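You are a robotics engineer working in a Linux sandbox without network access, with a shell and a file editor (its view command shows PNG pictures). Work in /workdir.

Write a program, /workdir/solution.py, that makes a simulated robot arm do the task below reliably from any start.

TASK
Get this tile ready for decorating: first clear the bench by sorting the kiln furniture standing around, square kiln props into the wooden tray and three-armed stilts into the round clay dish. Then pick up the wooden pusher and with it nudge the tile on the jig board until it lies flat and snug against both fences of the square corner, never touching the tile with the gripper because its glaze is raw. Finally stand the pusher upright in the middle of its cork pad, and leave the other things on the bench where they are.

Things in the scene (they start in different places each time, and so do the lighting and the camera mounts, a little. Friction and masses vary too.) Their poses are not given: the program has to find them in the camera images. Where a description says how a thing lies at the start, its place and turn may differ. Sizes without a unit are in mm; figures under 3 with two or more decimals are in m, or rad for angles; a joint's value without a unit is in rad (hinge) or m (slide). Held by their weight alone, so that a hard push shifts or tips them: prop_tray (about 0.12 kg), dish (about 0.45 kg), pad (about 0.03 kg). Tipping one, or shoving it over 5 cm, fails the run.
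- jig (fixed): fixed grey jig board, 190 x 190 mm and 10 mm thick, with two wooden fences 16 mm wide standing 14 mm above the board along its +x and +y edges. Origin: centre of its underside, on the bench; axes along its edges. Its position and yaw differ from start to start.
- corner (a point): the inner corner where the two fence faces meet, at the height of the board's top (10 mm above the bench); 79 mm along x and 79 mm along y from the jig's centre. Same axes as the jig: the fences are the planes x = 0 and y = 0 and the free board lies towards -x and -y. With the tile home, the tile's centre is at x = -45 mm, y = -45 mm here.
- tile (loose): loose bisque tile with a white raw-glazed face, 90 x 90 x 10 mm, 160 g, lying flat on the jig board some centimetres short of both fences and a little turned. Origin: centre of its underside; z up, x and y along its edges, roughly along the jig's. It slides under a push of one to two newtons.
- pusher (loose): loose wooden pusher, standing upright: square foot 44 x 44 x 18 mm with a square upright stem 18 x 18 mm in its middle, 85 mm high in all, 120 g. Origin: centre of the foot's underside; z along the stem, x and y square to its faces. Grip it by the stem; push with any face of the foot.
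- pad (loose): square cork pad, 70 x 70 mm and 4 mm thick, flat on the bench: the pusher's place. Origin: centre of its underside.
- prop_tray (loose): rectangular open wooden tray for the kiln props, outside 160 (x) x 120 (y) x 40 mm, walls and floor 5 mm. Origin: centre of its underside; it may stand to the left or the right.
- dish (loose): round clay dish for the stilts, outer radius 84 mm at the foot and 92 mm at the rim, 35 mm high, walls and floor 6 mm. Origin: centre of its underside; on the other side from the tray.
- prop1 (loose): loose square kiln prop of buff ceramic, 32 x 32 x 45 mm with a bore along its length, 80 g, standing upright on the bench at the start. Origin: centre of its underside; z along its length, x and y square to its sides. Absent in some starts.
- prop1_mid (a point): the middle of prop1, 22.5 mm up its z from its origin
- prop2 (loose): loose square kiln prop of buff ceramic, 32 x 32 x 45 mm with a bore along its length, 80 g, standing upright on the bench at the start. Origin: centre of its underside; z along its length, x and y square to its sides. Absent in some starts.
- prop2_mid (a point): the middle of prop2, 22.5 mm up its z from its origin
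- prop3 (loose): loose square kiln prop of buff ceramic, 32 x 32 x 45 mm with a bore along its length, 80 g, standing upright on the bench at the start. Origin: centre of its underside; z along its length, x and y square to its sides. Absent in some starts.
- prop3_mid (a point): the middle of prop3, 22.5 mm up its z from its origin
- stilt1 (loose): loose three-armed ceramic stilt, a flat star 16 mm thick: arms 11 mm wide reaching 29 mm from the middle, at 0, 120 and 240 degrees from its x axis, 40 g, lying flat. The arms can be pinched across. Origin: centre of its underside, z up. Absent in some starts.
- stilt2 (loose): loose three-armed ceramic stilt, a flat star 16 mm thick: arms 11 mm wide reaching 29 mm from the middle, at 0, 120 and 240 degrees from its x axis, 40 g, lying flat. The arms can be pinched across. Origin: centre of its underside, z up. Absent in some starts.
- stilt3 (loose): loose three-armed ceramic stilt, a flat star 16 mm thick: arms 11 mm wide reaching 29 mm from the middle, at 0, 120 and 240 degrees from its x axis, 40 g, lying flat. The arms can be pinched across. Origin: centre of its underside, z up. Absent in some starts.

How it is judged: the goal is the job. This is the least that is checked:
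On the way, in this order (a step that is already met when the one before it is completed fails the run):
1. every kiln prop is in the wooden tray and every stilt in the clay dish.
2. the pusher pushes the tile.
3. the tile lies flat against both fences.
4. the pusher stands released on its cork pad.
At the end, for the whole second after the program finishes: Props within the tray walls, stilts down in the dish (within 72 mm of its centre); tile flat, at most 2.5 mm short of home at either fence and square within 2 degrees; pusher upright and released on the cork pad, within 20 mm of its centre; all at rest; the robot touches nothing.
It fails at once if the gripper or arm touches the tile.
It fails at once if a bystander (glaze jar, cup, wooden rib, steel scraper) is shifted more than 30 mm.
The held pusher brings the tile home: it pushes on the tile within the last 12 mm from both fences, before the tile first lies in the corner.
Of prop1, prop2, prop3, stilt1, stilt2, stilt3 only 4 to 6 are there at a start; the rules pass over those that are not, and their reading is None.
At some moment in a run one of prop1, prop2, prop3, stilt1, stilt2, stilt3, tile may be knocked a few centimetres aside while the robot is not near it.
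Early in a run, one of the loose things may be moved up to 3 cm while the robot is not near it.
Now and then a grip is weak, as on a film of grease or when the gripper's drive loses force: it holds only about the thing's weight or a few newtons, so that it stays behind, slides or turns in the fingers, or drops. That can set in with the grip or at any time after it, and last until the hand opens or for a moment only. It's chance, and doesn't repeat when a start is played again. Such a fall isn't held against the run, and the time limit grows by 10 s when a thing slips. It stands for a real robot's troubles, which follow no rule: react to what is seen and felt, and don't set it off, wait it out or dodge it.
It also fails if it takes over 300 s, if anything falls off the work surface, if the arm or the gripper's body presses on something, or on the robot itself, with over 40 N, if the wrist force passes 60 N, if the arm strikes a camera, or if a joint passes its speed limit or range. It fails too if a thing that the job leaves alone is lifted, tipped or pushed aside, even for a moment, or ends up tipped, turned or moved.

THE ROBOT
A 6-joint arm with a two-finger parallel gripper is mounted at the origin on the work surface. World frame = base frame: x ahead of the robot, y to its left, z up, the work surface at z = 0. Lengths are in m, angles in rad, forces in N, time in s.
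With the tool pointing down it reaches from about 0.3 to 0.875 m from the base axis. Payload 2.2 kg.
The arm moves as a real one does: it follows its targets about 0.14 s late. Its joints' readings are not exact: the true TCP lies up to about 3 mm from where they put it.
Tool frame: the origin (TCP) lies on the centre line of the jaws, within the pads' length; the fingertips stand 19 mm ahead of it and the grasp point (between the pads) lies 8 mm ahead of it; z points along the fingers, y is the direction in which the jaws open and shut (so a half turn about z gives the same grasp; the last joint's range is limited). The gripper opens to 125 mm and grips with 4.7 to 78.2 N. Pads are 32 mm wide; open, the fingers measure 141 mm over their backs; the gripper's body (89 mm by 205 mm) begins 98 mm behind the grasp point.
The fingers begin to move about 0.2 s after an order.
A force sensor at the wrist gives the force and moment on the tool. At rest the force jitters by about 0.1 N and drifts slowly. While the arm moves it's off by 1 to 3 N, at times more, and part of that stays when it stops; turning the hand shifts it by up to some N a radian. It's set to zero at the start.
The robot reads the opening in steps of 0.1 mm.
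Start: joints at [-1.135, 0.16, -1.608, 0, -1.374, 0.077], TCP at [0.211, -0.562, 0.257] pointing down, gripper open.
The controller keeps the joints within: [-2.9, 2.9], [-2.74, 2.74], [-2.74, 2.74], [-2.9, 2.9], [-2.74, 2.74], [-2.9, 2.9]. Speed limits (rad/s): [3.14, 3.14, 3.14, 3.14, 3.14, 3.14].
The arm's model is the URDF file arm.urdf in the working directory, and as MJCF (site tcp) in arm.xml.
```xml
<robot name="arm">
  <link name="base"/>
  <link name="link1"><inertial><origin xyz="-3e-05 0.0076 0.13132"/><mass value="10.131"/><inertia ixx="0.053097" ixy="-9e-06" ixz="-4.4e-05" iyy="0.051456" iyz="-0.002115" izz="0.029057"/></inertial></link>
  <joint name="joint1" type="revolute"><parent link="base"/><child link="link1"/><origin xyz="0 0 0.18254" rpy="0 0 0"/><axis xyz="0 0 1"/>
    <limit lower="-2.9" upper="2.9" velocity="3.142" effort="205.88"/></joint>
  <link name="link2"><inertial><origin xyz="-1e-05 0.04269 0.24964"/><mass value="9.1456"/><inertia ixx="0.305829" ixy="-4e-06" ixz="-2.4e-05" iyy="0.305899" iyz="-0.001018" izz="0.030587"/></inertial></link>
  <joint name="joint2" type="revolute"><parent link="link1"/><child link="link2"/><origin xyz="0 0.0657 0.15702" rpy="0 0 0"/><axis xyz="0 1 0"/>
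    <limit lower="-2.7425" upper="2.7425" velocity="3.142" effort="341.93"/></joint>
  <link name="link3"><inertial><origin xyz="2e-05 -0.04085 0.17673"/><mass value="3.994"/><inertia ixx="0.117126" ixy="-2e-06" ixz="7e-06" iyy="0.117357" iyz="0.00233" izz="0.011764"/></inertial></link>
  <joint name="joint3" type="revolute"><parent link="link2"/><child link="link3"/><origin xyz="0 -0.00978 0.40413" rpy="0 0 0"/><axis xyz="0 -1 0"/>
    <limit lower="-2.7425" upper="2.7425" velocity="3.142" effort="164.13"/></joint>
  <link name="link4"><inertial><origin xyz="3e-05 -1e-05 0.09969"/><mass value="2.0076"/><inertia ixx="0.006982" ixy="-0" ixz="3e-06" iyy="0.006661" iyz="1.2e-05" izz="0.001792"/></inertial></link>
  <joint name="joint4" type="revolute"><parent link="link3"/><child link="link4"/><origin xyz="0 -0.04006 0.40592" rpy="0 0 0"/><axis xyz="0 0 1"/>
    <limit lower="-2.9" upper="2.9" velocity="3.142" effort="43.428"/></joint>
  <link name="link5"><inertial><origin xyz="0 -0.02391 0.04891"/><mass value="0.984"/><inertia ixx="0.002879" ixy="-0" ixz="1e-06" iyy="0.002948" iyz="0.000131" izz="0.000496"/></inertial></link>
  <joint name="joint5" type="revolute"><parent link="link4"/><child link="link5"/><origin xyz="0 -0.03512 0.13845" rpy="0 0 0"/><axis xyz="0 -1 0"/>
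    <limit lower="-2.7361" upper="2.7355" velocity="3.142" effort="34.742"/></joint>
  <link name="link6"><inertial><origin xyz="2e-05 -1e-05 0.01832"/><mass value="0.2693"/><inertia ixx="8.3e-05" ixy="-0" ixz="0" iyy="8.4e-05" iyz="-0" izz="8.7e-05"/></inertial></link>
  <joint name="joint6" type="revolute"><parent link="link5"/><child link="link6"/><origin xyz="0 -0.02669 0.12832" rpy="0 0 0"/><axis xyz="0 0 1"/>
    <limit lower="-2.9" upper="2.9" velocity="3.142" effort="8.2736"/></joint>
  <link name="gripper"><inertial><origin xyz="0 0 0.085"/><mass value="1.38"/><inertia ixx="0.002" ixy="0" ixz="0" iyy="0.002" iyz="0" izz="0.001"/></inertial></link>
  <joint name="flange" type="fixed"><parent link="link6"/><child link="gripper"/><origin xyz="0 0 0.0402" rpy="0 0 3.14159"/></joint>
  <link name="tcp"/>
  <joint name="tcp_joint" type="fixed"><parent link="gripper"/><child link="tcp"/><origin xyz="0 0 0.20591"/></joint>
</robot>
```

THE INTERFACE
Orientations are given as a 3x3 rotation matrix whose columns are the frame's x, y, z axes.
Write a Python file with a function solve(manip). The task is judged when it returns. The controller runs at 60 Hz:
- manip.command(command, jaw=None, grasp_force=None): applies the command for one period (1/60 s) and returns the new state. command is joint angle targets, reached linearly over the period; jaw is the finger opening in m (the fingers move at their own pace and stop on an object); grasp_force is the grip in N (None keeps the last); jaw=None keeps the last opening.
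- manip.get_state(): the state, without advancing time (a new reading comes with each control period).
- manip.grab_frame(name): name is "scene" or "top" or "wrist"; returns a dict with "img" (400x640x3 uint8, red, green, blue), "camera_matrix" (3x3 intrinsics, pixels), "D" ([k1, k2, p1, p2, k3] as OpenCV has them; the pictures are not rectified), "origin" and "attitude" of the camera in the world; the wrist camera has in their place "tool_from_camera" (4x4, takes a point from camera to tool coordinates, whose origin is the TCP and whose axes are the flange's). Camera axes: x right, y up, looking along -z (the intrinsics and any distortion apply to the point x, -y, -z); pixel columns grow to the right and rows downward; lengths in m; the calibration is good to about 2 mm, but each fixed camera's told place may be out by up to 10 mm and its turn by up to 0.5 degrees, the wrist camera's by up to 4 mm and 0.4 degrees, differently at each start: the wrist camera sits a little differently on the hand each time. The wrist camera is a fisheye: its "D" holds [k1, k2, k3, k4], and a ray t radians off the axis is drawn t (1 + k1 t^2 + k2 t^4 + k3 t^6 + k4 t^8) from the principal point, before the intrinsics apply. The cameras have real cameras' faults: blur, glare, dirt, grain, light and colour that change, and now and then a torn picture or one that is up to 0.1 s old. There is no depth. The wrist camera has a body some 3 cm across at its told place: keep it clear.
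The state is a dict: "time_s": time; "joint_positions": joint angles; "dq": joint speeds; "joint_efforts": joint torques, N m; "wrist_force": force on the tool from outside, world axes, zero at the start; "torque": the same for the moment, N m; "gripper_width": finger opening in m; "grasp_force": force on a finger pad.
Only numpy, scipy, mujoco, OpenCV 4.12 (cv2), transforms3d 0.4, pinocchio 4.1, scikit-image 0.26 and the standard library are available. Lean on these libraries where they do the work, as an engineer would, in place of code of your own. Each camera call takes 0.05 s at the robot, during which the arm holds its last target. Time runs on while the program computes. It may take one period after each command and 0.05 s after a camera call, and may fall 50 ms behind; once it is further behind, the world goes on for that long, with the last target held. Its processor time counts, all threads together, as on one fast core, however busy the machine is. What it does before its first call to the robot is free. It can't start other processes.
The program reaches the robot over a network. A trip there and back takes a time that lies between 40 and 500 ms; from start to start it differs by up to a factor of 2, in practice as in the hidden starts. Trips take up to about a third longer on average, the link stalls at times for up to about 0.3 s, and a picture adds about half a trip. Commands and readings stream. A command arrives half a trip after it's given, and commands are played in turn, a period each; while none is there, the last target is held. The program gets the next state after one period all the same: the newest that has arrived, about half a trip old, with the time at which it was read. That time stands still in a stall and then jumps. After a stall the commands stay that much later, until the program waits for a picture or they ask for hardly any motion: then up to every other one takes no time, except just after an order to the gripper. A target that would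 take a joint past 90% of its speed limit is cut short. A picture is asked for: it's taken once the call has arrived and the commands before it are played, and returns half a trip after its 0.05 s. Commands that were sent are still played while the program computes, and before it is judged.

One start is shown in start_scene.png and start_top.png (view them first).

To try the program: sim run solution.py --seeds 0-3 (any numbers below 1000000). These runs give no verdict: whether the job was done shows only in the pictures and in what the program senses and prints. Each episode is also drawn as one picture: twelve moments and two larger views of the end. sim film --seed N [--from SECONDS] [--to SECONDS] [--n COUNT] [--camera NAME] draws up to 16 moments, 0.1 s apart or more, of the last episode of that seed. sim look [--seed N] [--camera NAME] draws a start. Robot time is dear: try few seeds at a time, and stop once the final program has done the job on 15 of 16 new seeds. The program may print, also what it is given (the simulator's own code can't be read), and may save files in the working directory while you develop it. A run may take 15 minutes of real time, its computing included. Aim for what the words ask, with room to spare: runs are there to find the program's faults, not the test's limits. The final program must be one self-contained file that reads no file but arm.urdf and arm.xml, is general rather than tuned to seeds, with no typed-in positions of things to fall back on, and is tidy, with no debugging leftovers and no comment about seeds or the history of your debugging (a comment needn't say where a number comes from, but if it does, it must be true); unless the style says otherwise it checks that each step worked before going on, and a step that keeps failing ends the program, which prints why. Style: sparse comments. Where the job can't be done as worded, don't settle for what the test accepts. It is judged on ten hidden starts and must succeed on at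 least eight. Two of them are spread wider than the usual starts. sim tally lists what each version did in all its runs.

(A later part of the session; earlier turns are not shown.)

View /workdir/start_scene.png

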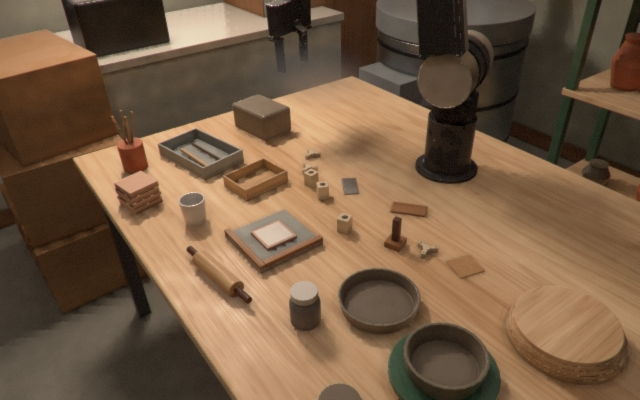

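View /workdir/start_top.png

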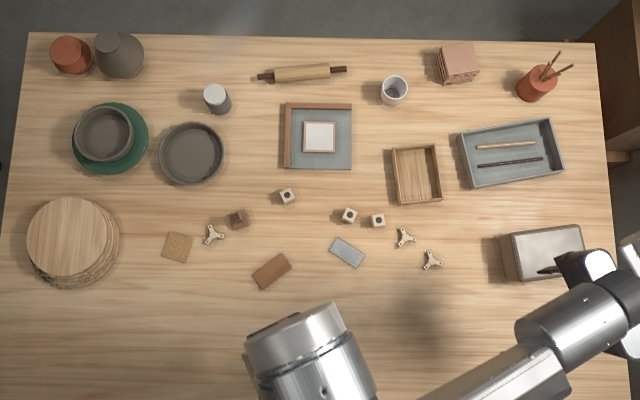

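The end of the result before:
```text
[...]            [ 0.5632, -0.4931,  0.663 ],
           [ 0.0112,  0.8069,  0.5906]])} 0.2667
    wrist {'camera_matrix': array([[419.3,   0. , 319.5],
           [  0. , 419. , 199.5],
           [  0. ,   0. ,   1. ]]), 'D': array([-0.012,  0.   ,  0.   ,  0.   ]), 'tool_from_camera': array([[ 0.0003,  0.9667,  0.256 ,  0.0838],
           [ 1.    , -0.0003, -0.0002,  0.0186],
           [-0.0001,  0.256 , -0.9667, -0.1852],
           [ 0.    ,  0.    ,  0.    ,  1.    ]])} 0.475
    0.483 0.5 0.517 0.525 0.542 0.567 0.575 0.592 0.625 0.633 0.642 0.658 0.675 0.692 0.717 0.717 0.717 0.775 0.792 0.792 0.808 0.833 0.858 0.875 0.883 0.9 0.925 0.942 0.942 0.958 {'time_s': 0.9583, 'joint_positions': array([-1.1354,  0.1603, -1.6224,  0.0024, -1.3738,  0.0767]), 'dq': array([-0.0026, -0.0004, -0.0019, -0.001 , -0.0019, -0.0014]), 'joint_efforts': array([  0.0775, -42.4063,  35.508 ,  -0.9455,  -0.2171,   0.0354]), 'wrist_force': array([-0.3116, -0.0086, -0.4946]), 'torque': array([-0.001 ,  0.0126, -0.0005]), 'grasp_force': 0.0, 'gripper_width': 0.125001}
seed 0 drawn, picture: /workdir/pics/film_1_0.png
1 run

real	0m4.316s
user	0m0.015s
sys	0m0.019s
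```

```bash
cd /workdir; cat > collect.py <<'E'
import numpy as np, pickle, mujoco, os, time
from scipy.spatial.transform import Rotation as Rot
m=mujoco.MjModel.from_xml_path('arm.xml'); d=mujoco.MjData(m)
def fk(q):
    d.qpos[:]=q; mujoco.mj_kinematics(m,d); return d.site_xpos[0].copy(), d.site_xmat[0].reshape(3,3).copy()
def down(y): c,s=np.cos(y),np.sin(y); return np.array([[c,s,0],[s,-c,0],[0,0,-1.]])
def ik(p,R,q):
    q=q.copy(); J=np.zeros((6,6))
    for i in range(30):
        p0,R0=fk(q); e=np.r_[p-p0,Rot.from_matrix(R@R0.T).as_rotvec()]
        if abs(e).max()<1e-5: break
        mujoco.mj_comPos(m,d); mujoco.mj_jacSite(m,d,J[:3],J[3:],0); q+=np.linalg.solve(J,e)
    return q
def solve(manip):
    np.set_printoptions(precision=4,suppress=True)
    out=[];log=[]
    q=np.array(manip.get_state()['joint_positions']); p,R=fk(q); yaw=np.arctan2(R[1,0],R[0,0]); print(p,R)
    def snap(n):
        f=manip.grab_frame(n); s=manip.command(q); f['q']=s['joint_positions']; f['qc']=q.copy(); f['name']=n; f['t']=s['time_s']; f['w']=s['gripper_width']; out.append(f)
    snap('top');snap('top');snap('scene')
    for tgt in [(0.42,-0.25,0.26,0),(0.42,0,0.26,0),(0.42,0.25,0.26,0),(0.42,0.22,0.13,0),(0.42,0,0.13,0),(0.42,-0.22,0.13,0),(0.55,-0.28,0.16,0),(0.58,0,0.13,0),(0.58,0,0.13,1.57),(0.55,0.28,0.16,0)]:
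        p1=np.array(tgt[:3]); T=max(0.8,np.linalg.norm(p1-p)/0.25,abs(tgt[3]-yaw)/1.1); n=int(T*60)
        for i in range(1,n+40):
            u=min(1,i/n); u=u**3*(10-15*u+6*u*u)
            q=ik(p+(p1-p)*u,down(yaw+(tgt[3]-yaw)*u),q); s=manip.command(q); log.append((q.copy(),s))
        p,yaw=p1,tgt[3]; snap('wrist')
        print(q,out[-1]['q']-q,fk(out[-1]['q'])[0]-p,s['wrist_force'])
    k=len([f for f in os.listdir('data') if f.startswith('c')])
    pickle.dump((out,log),open('data/c%d_%d.pkl'%(k,int(out[0]['origin'][0]*1e4)),'wb'))
E
time sim run collect.py --seeds 0-2; ls data
```

```text
seed 0: ran (21.17 s)
  peaks (forces smoothed over 0.04 s; joint_speed as a share of its limit): {'wrist_N': 4.45, 'joint_speed': 0.84}
  printed:
    [ 0.2094 -0.5568  0.2519] [[ 0.3507 -0.9365 -0.0022]
     [-0.9364 -0.3507  0.0104]
     [-0.0106 -0.0016 -0.9999]]
    [-0.4428 -0.1172 -1.8849 -0.     -1.3739 -0.4428] [-0.0005 -0.     -0.0001  0.0001  0.      0.    ] [-0.0001 -0.0002 -0.    ] [-1.1365 -0.2681 -0.1831]
    [ 0.1096 -0.2994 -2.0386  0.     -1.4023  0.1096] [-0.0006 -0.0001  0.     -0.0002 -0.0001 -0.    ] [-0.     -0.0003  0.    ] [-0.8339 -0.3257 -0.2969]
    [ 0.6311 -0.1172 -1.8849 -0.     -1.3739  0.6311] [-0.0008 -0.0005 -0.0001  0.0001 -0.0001  0.    ] [ 0.0001 -0.0003  0.0002] [-0.809  -0.1765 -0.3495]
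    [ 0.5796 -0.0427 -2.0678 -0.     -1.1165  0.5796] [ 0.     -0.0003  0.0001 -0.0004 -0.0001  0.    ] [ 0.0002 -0.      0.0002] [-0.8153  0.0377 -0.1694]
    [ 0.1096 -0.1863 -2.1979 -0.     -1.13    0.1096] [ 0.0006 -0.0003 -0.0005  0.0001  0.0001 -0.    ] [-0.0002  0.0003 -0.0001] [-1.0829 -0.2848 -0.0277]
    [-0.3854 -0.0427 -2.0678  0.     -1.1165 -0.3854] [ 0.0012 -0.0001 -0.0001  0.0001 -0.0001 -0.0001] [ 0.0002  0.0006 -0.    ] [-0.9764 -0.4575 -0.4342]
    [-0.3964  0.2683 -1.6684 -0.     -1.2048 -0.3964] [-0.0002 -0.0001 -0.0002  0.0001  0.0001 -0.    ] [-0.0001 -0.     -0.    ] [-0.6491 -0.1141 -0.158 ]
    [ 0.0793  0.2116 -1.7959 -0.     -1.1341  0.0793] [-0.0009 -0.     -0.      0.     -0.0001  0.    ] [-0.     -0.0005 -0.    ] [-1.0359 -0.2111 -0.1733]
    [ 0.0793  0.2116 -1.7959 -0.     -1.1341 -1.4907] [ 0.     -0.      0.      0.0001 -0.      0.    ] [-0.      0.0001  0.    ] [-0.4563 -1.5453 -0.0209]
    [ 0.5454  0.2683 -1.6684 -0.     -1.2048  0.5454] [ 0.      0.0001 -0.     -0.0001  0.0001 -0.    ] [ 0.     -0.     -0.0001] [-0.8508 -0.2638 -0.0682]
seed 1: ran (21.22 s)
  peaks (forces smoothed over 0.04 s; joint_speed as a share of its limit): {'wrist_N': 2.71, 'joint_speed': 0.84}
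  printed:
    [ 0.2094 -0.5568  0.2518] [[ 0.3507 -0.9365 -0.0023]
     [-0.9364 -0.3507  0.0105]
     [-0.0106 -0.0015 -0.9999]]
    [-0.4428 -0.1172 -1.8849 -0.     -1.3739 -0.4428] [-0.0005 -0.     -0.     -0.      0.     -0.    ] [-0.0001 -0.0002 -0.    ] [ 0.0956  0.8409 -0.0411]
    [ 0.1096 -0.2994 -2.0386  0.     -1.4023  0.1096] [-0.0003 -0.      0.     -0.0002 -0.0002 -0.    ] [-0.0001 -0.0002  0.    ] [ 0.0953  0.6449 -0.2273]
    [ 0.6311 -0.1172 -1.8849 -0.     -1.3739  0.6311] [-0.0005 -0.0004 -0.0001  0.0002 -0.0001  0.    ] [ 0.     -0.0002  0.0001] [-0.2557  0.6648 -0.021 ]
    [ 0.5796 -0.0427 -2.0678  0.     -1.1165  0.5796] [ 0.0001 -0.0003  0.0001 -0.0005 -0.0001 -0.    ] [ 0.0002 -0.      0.0002] [0.136  0.8141 0.4463]
    [ 0.1096 -0.1863 -2.1979 -0.     -1.13    0.1096] [ 0.0006 -0.0003 -0.0006  0.0003  0.0001 -0.    ] [-0.0003  0.0003 -0.0002] [0.3822 0.744  0.3524]
    [-0.3854 -0.0427 -2.0678  0.     -1.1165 -0.3854] [ 0.0011 -0.0002 -0.0001  0.     -0.0001 -0.    ] [0.0002 0.0005 0.    ] [ 0.2847  0.3778 -0.1717]
    [-0.3964  0.2683 -1.6684 -0.     -1.2048 -0.3964] [-0.0002 -0.0001 -0.0002  0.0001  0.      0.    ] [-0.0001 -0.     -0.    ] [0.2481 0.8892 0.3331]
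    [ 0.0793  0.2116 -1.7959 -0.     -1.1341  0.0793] [-0.001  -0.     -0.      0.0001 -0.     -0.    ] [-0.     -0.0006 -0.    ] [0.1188 0.4711 0.2466]
    [ 0.0793  0.2116 -1.7959 -0.     -1.1341 -1.4907] [ 0.     -0.     -0.     -0.0001 -0.      0.    ] [-0. -0.  0.] [-0.5278  0.929  -0.084 ]
    [ 0.5454  0.2683 -1.6684 -0.     -1.2048  0.5454] [ 0.0001  0.0001 -0.     -0.0001  0.0001 -0.    ] [-0.      0.     -0.0001] [ 0.3318  0.1875 -0.0418]
seed 2: ran (21.19 s)
  peaks (forces smoothed over 0.04 s; joint_speed as a share of its limit): {'wrist_N': 2.56, 'joint_speed': 0.84}
  printed:
    [ 0.2094 -0.5568  0.2518] [[ 0.3507 -0.9365 -0.0023]
     [-0.9364 -0.3507  0.0105]
     [-0.0106 -0.0016 -0.9999]]
    [-0.4428 -0.1172 -1.8849  0.     -1.3739 -0.4428] [-0.0004 -0.     -0.0001  0.0001  0.     -0.    ] [-0.0001 -0.0001 -0.    ] [-0.1898  0.108   0.0074]
    [ 0.1096 -0.2994 -2.0386  0.     -1.4023  0.1096] [-0.0007 -0.0001  0.0001 -0.0005 -0.0001  0.    ] [ 0.     -0.0005  0.0001] [0.1923 0.0735 0.4577]
    [ 0.6311 -0.1172 -1.8849 -0.     -1.3739  0.6311] [-0.0011 -0.0005 -0.0002  0.0001 -0.0002  0.    ] [ 0.0002 -0.0005  0.0001] [ 0.1661 -0.3215 -0.1913]
    [ 0.5796 -0.0427 -2.0678 -0.     -1.1165  0.5796] [ 0.     -0.0003  0.0001 -0.0004 -0.0001  0.    ] [ 0.0002 -0.      0.0002] [-0.0827  0.086   0.0222]
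    [ 0.1096 -0.1863 -2.1979 -0.     -1.13    0.1096] [ 0.0006 -0.0002 -0.0006  0.      0.0001 -0.    ] [-0.0003  0.0002 -0.0002] [ 0.0129 -0.0815  0.2096]
    [-0.3854 -0.0427 -2.0678 -0.     -1.1165 -0.3854] [ 0.0012 -0.0002 -0.0001  0.     -0.0001 -0.    ] [0.0002 0.0006 0.    ] [-0.1689  0.0143  0.1455]
    [-0.3964  0.2683 -1.6684 -0.     -1.2048 -0.3964] [-0.0002 -0.0001 -0.0002  0.0001  0.      0.    ] [-0.0001 -0.     -0.    ] [ 0.1496 -0.0582  0.0684]
    [ 0.0793  0.2116 -1.7959 -0.     -1.1341  0.0793] [-0.0011 -0.     -0.      0.     -0.0001  0.    ] [-0.     -0.0006  0.    ] [-0.3424  0.1472  0.0042]
    [ 0.0793  0.2116 -1.7959  0.     -1.1341 -1.4907] [ 0.     -0.     -0.      0.0001 -0.      0.    ] [-0.  0. -0.] [-0.4474 -0.2209  0.0301]
    [ 0.5454  0.2683 -1.6684 -0.     -1.2048  0.5454] [ 0.0001  0.0001 -0.0001  0.0001  0.0001  0.    ] [-0.0001  0.0001 -0.0001] [-0.0312  0.0257 -0.137 ]
seed 0 drawn, picture: /workdir/pics/film_4_0.png
seed 1 drawn, picture: /workdir/pics/film_4_1.png
seed 2 drawn, picture: /workdir/pics/film_4_2.png
3 run
c0_2100.pkl
c1_2333.pkl
c2_2248.pkl

real	0m20.174s
user	0m0.033s
sys	0m0.010s
```

```bash
cd /workdir; cat > sheet.py <<'E'
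import pickle,sys,cv2,numpy as np
out,_=pickle.load(open(sys.argv[1],'rb'))
I=[f['img'][:,:,::-1] for f in out[1:]]
cv2.imwrite(sys.argv[2],np.vstack([np.hstack(I[i:i+3]) for i in range(0,12,3)]))
E
i=0; for f in data/c*; do python sheet.py $f m$i.png; i=$((i+1)); done
```

View /workdir/m0.png

View /workdir/m1.png

View /workdir/m2.png

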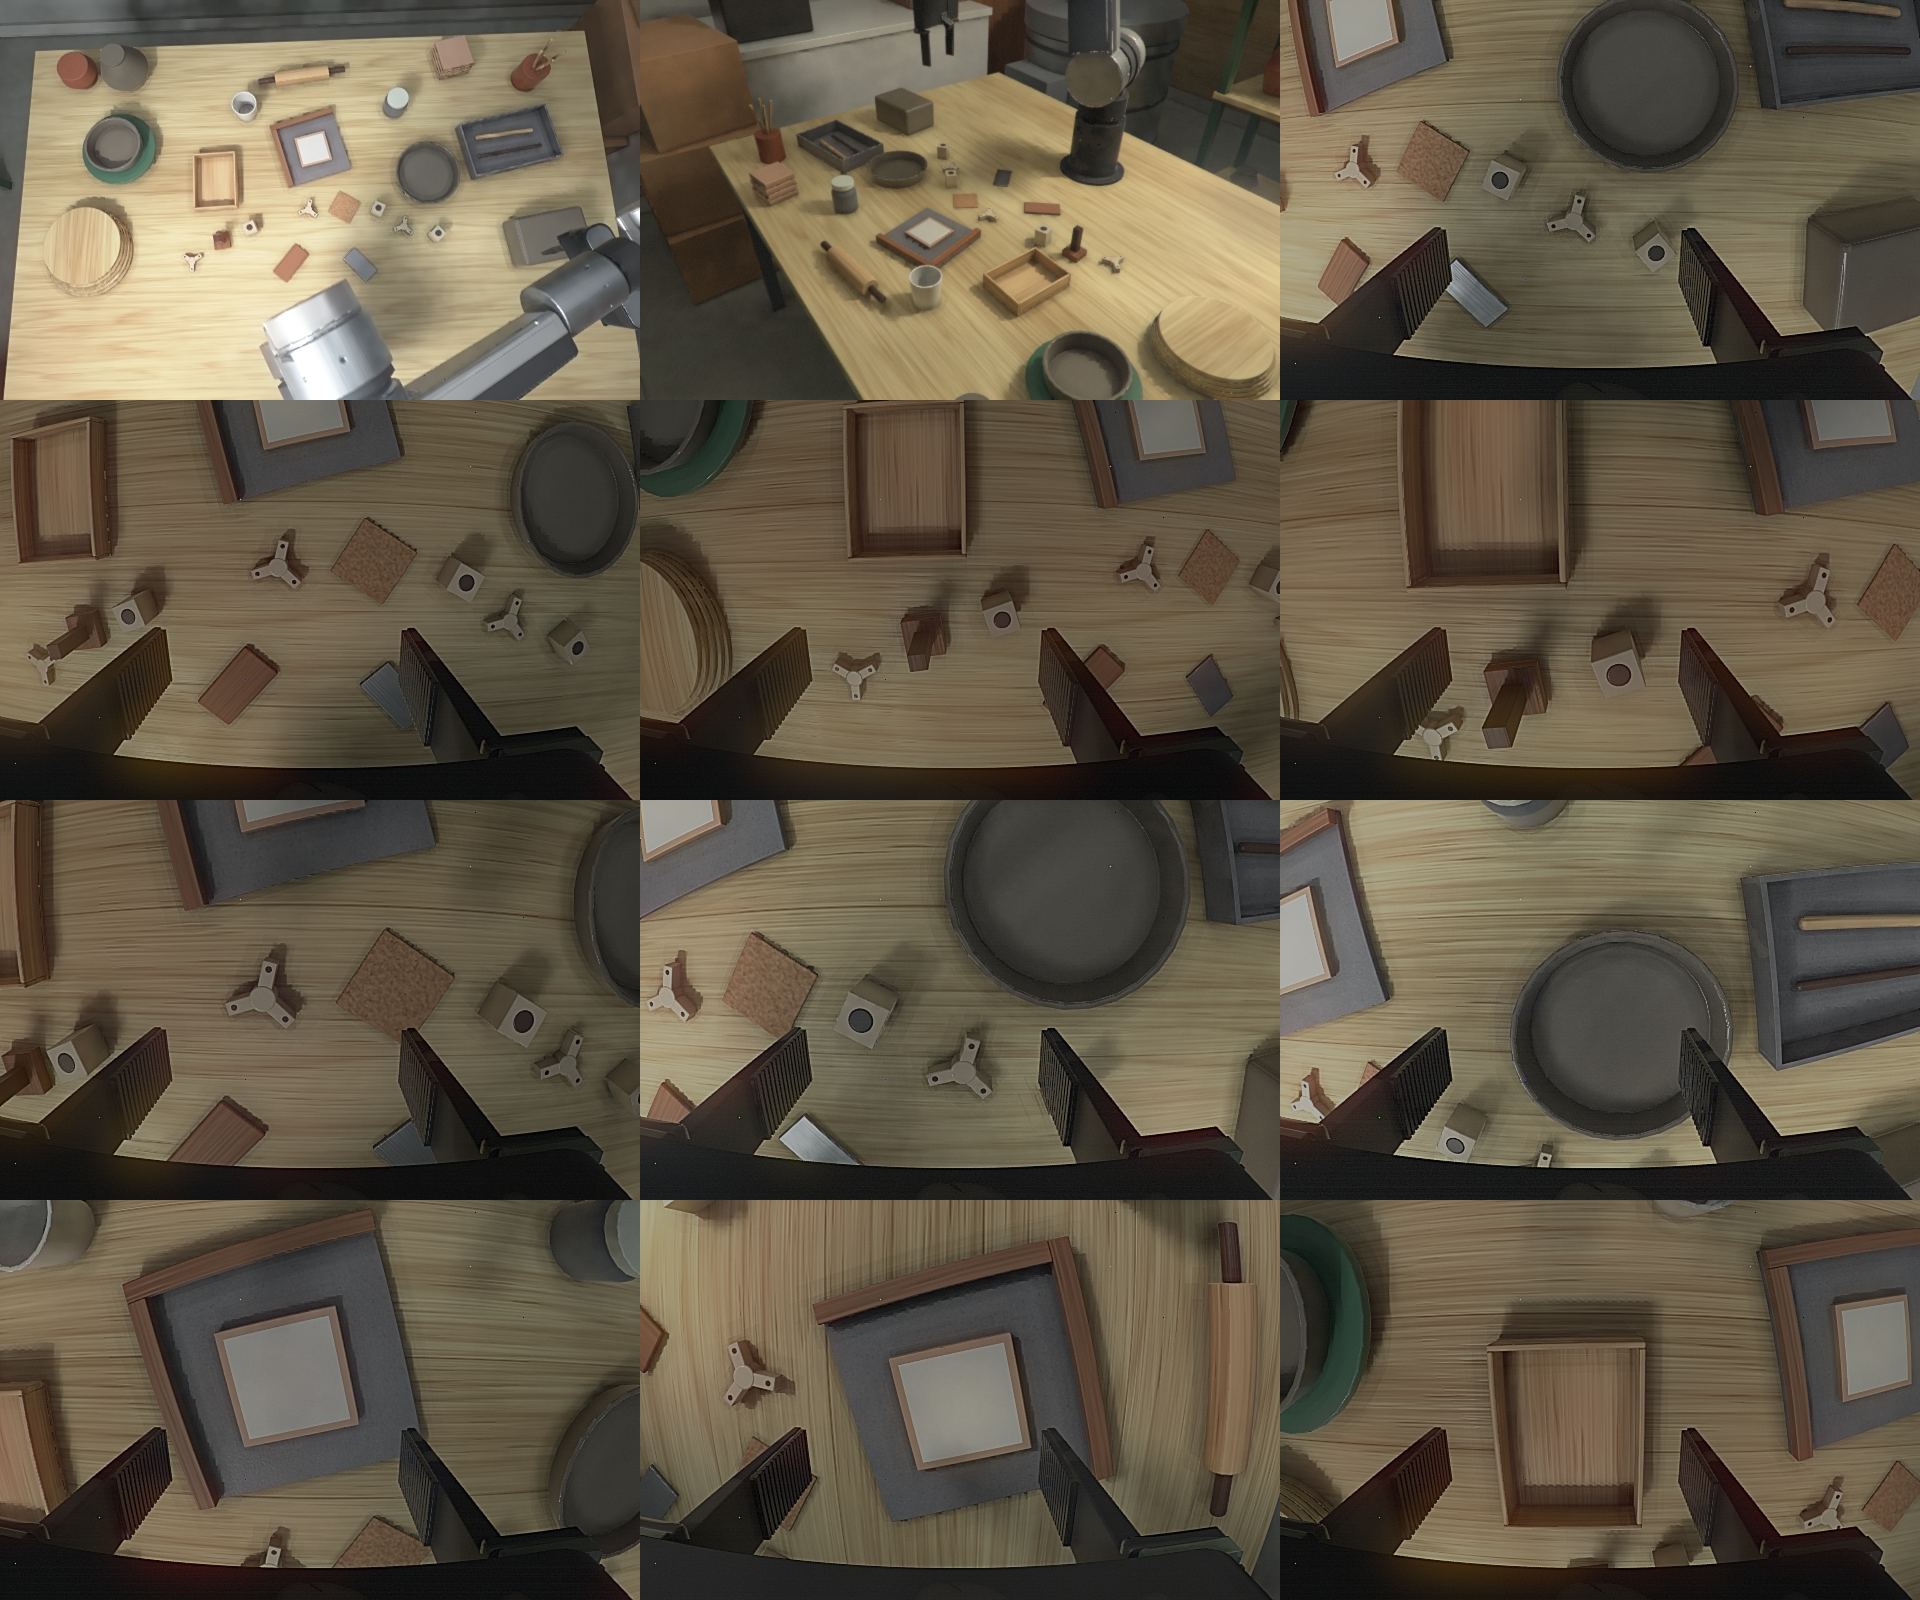

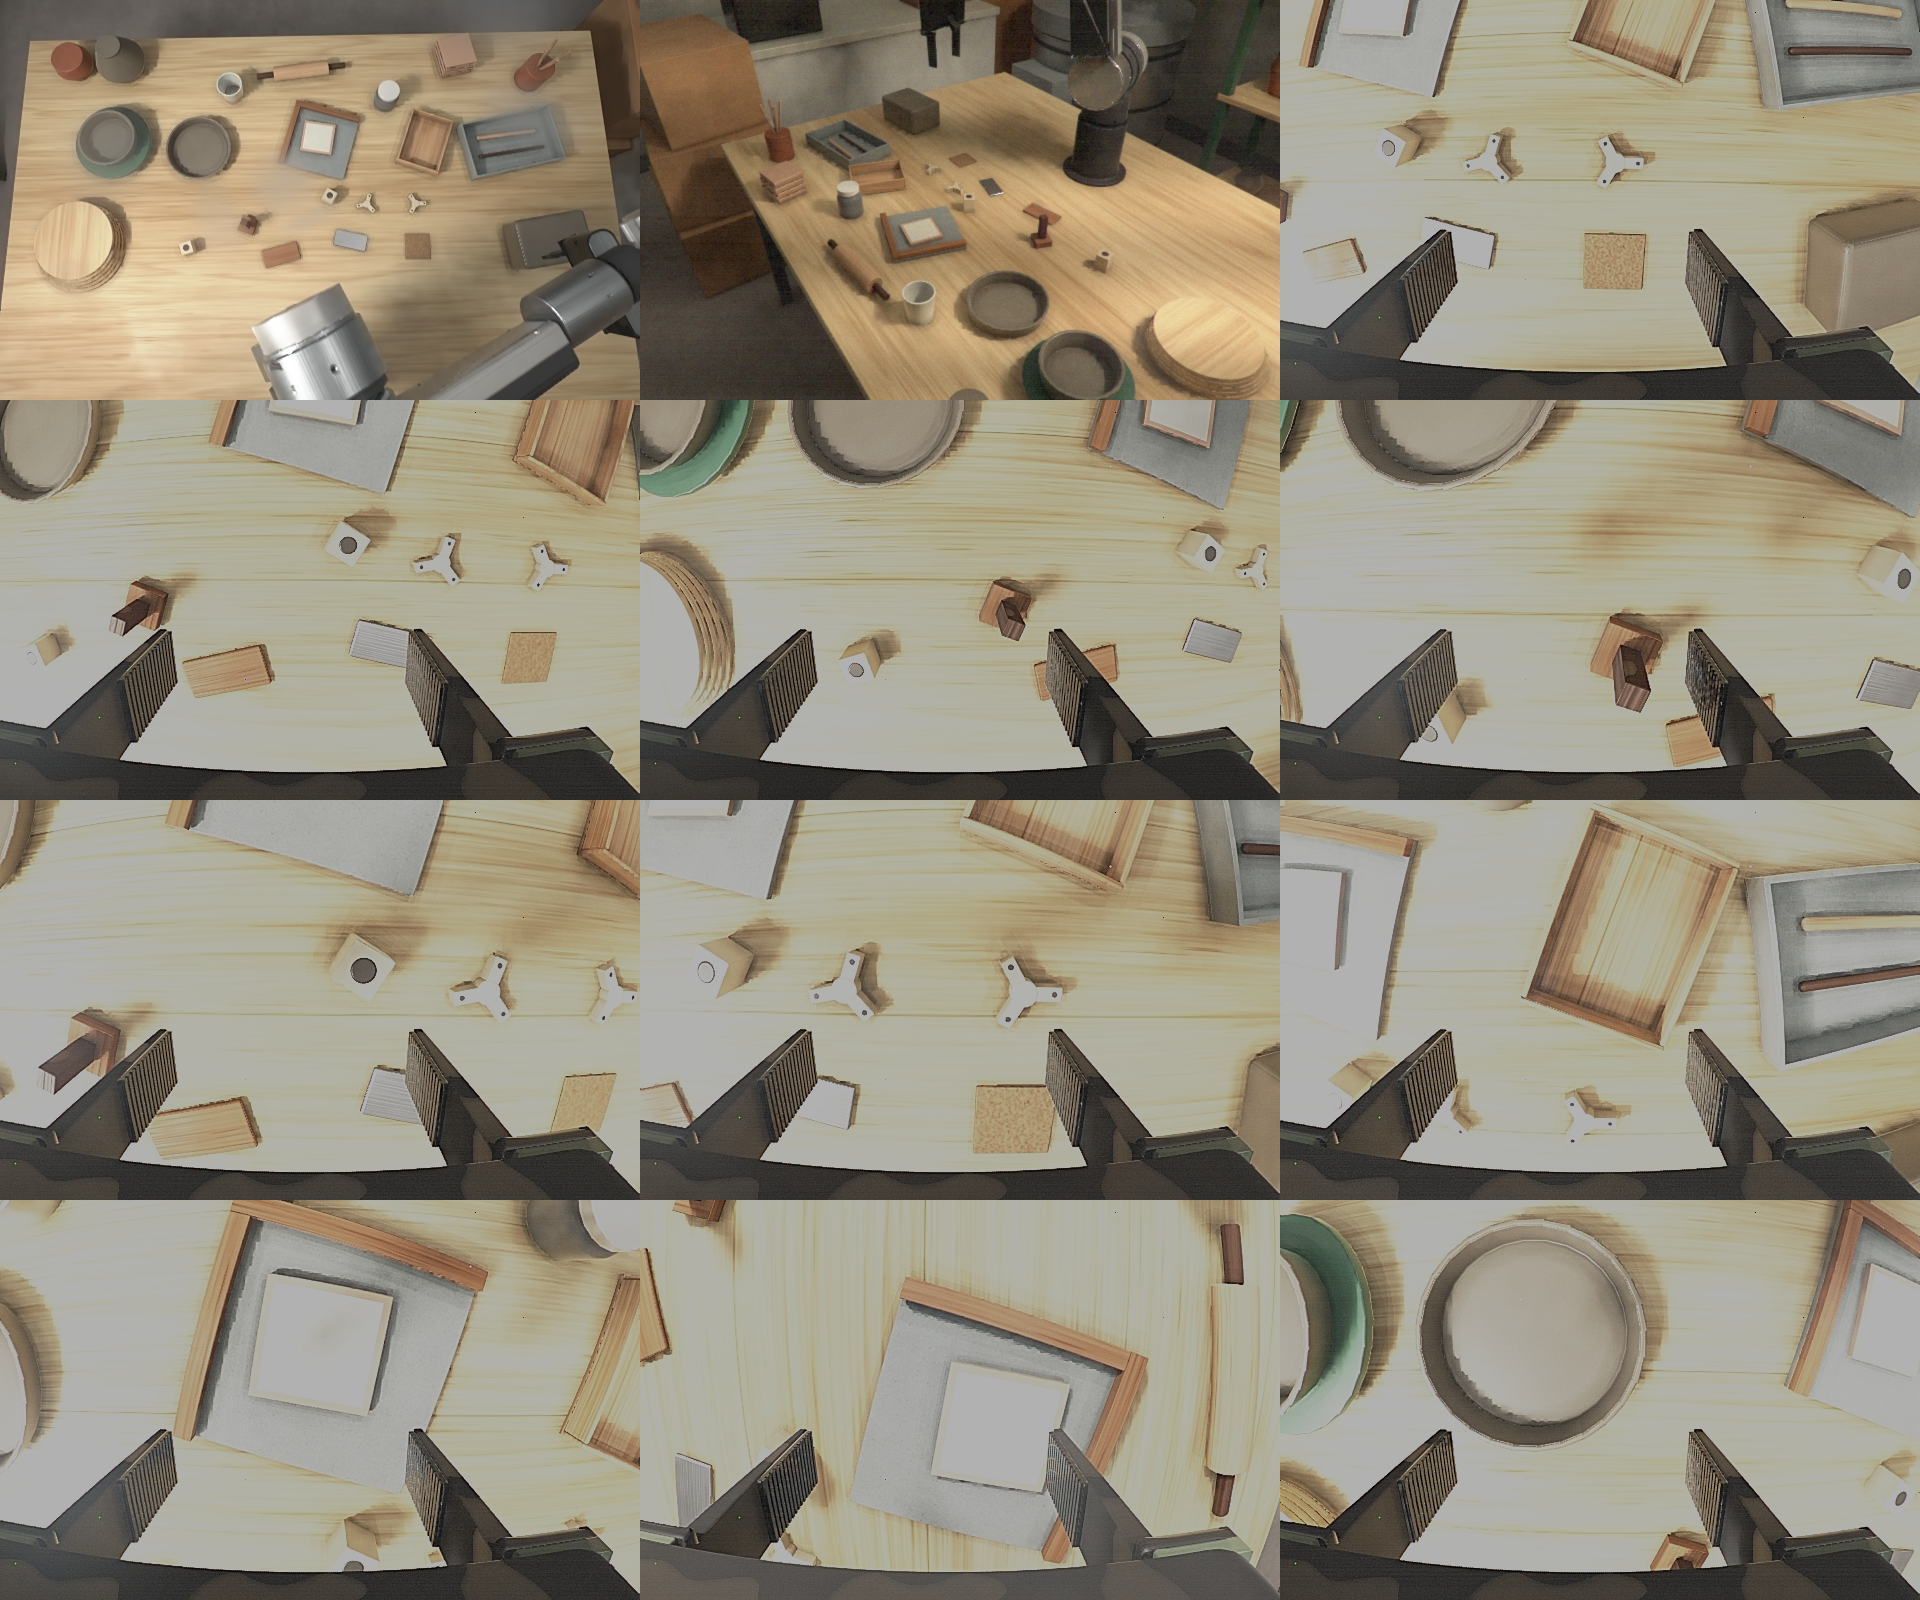

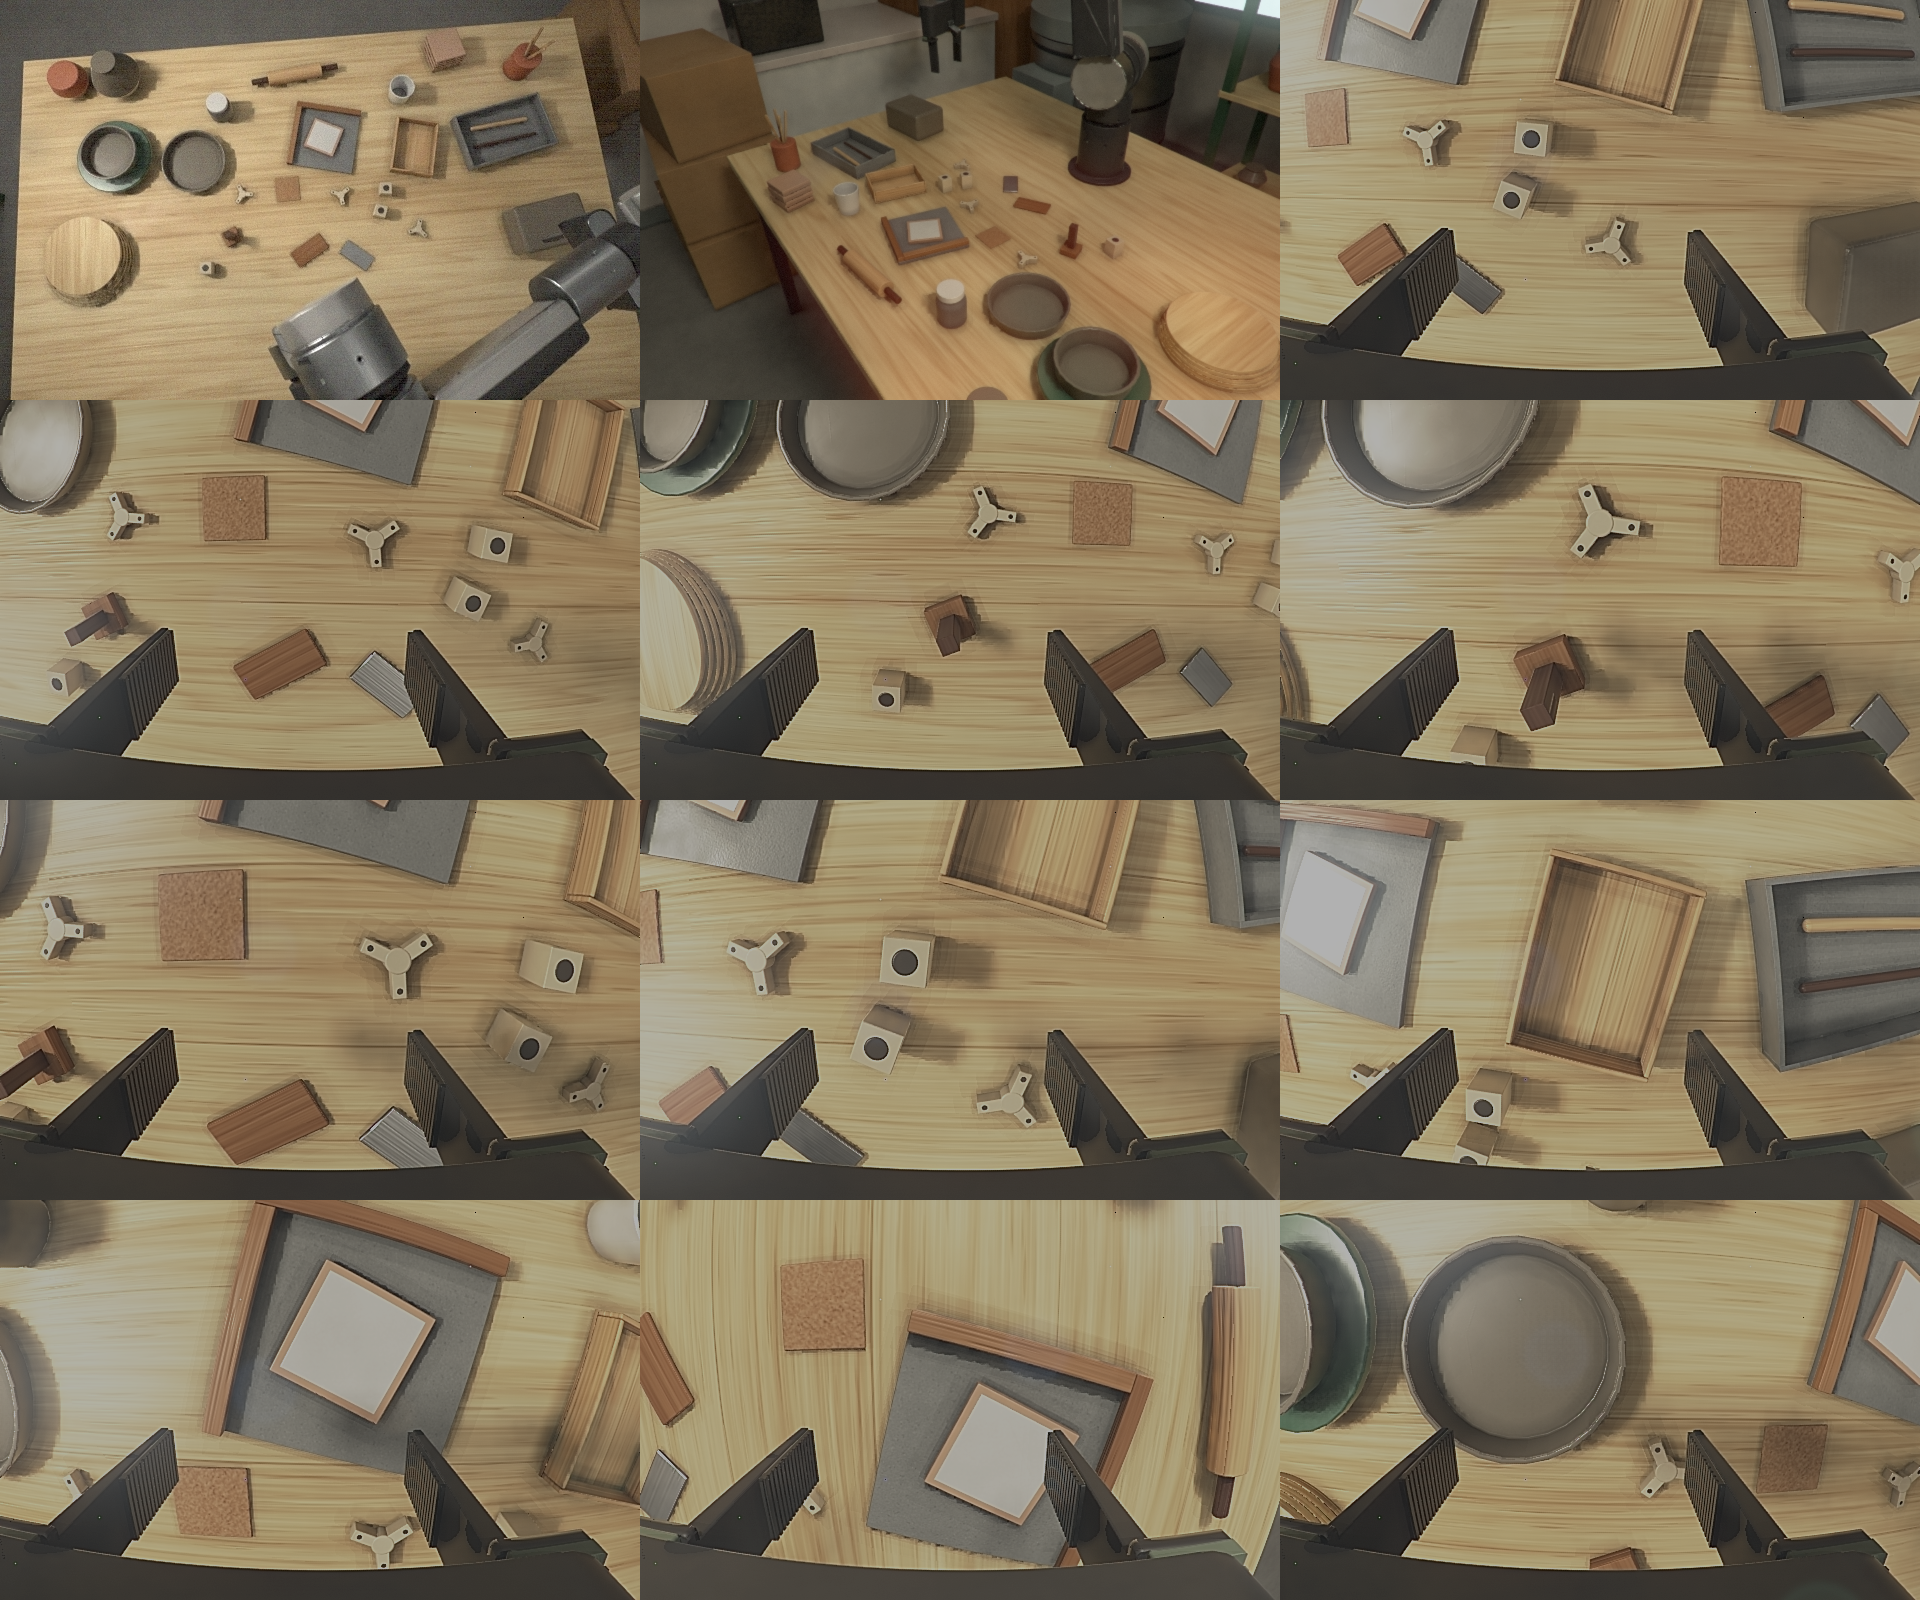

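```bash
cd /workdir; cat > meas.py <<'E'
import pickle,cv2,numpy as np
from collect import fk
def pose(f):
    if 'origin' in f: R,t=f['attitude'],f['origin']
    else:
        p,Rt=fk(f['q']); T=f['tool_from_camera']; R=Rt@T[:3,:3]; t=p+Rt@T[:3,3]
    return R@np.diag([1,-1,-1]),t
def proj(f,P):
    R,t=pose(f); c=(P-t)@R; K=f['camera_matrix']; x=c[...,:2]/c[...,2:]; r=np.linalg.norm(x,axis=-1,keepdims=True)+1e-9
    if 'origin' in f: x=x*(1+f['D'][0]*r*r)
    else: th=np.arctan(r); x=x*th*(1+f['D'][0]*th*th)/r
    return x*[K[0,0],K[1,1]]+K[:2,2]
def ortho(f,c,z,half,res):
    n=int(2*half/res); g=half-np.arange(n)*res; X,Y=np.meshgrid(c[0]+g,c[1]+g,indexing='ij')
    uv=proj(f,np.dstack([X,Y,X*0+z])).astype('f'); return cv2.remap(f['img'][:,:,::-1].copy(),uv,None,cv2.INTER_CUBIC)
def back(f,u,v,z):
    from scipy.optimize import least_squares
    return least_squares(lambda p:proj(f,np.r_[p,z])-[u,v],[.5,0]).x
if __name__=='__main__':
    o,_=pickle.load(open('data/c2_2248.pkl','rb'))
    T=[]
    for k,u,v,z,h in [(8,264,162,.045,.04),(7,398,160,.016,.04),(7,265,320,.005,.08),(4,385,283,.002,.08),(10,352,140,.02,.08),(12,232,148,.035,.12),(6,270,268,.018,.04),(9,326,160,.04,.12)]:
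        c=back(o[k],u,v,z); print(c); T.append(ortho(o[k],c,z,h,h/200))
    cv2.imwrite('m.png',np.vstack([np.hstack([t[:400,:400] for t in T[:4]]),np.hstack([t[:400,:400] for t in T[4:]])]))
    from scipy.optimize import least_squares
    for nm,a,b in [('jar',(217,103),(311,289)),('cup',(402,86),(205,188)),('bowl',(110,153),(450,342)),('box',(542,220),(274,106))]:
        r=least_squares(lambda p:np.r_[proj(o[1],p)-a,proj(o[2],p)-b],[.5,0,0]); print(nm,r.x,r.cost)
    import glob
    for g in glob.glob('data/c*'):
        o,log=pickle.load(open(g,'rb')); dq=np.array([s['dq'] for _,s in log]); print(abs(dq).max(0),abs(dq).argmax(0), o[3]['tool_from_camera'][:3].round(4).tolist(),o[3]['camera_matrix'][0],o[3]['D'])
E
python meas.py
```

View /workdir/m.png

```text
[ 0.45786566 -0.20158796]
[ 0.45424365 -0.07575142]
[0.31405034 0.02834202]
[ 0.28416562 -0.09668538]
[ 0.62912483 -0.04232146]
[0.59184488 0.32758546]
[0.37003268 0.23981991]
[ 0.58296029 -0.30348591]
jar [0.73625146 0.262399   0.0820467 ] 16.412131848940472
cup [ 0.74645115 -0.27119089  0.0655583 ] 16.106448062359863
bowl [0.61792103 0.54926574 0.10546753] 0.9903727433745448
box [ 0.33008699 -0.59428991  0.08876322] 5.215813650642022
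[1.04905094 0.70107982 0.89221107 0.0357262  0.55355337 2.62758938] [541 632 633 449 362 968] [[0.0003, 0.9667, 0.256, 0.0838], [1.0, -0.0003, -0.0002, 0.0186], [-0.0001, 0.256, -0.9667, -0.1852]] [419.3   0.  319.5] [-0.012  0.     0.     0.   ]
[1.04949743 0.70182714 0.89374373 0.05755343 0.55948042 2.60077231] [542 632 632 977 362 964] [[0.0003, 0.9667, 0.256, 0.0838], [1.0, -0.0003, -0.0002, 0.0186], [-0.0001, 0.256, -0.9667, -0.1852]] [419.3   0.  319.5] [-0.012  0.     0.     0.   ]
[1.04754723 0.69507006 0.88988315 0.03882746 0.54829932 2.62566889] [542 632 633 272 363 968] [[0.0003, 0.9667, 0.256, 0.0838], [1.0, -0.0003, -0.0002, 0.0186], [-0.0001, 0.256, -0.9667, -0.1852]] [419.3   0.  319.5] [-0.012  0.     0.     0.   ]
```

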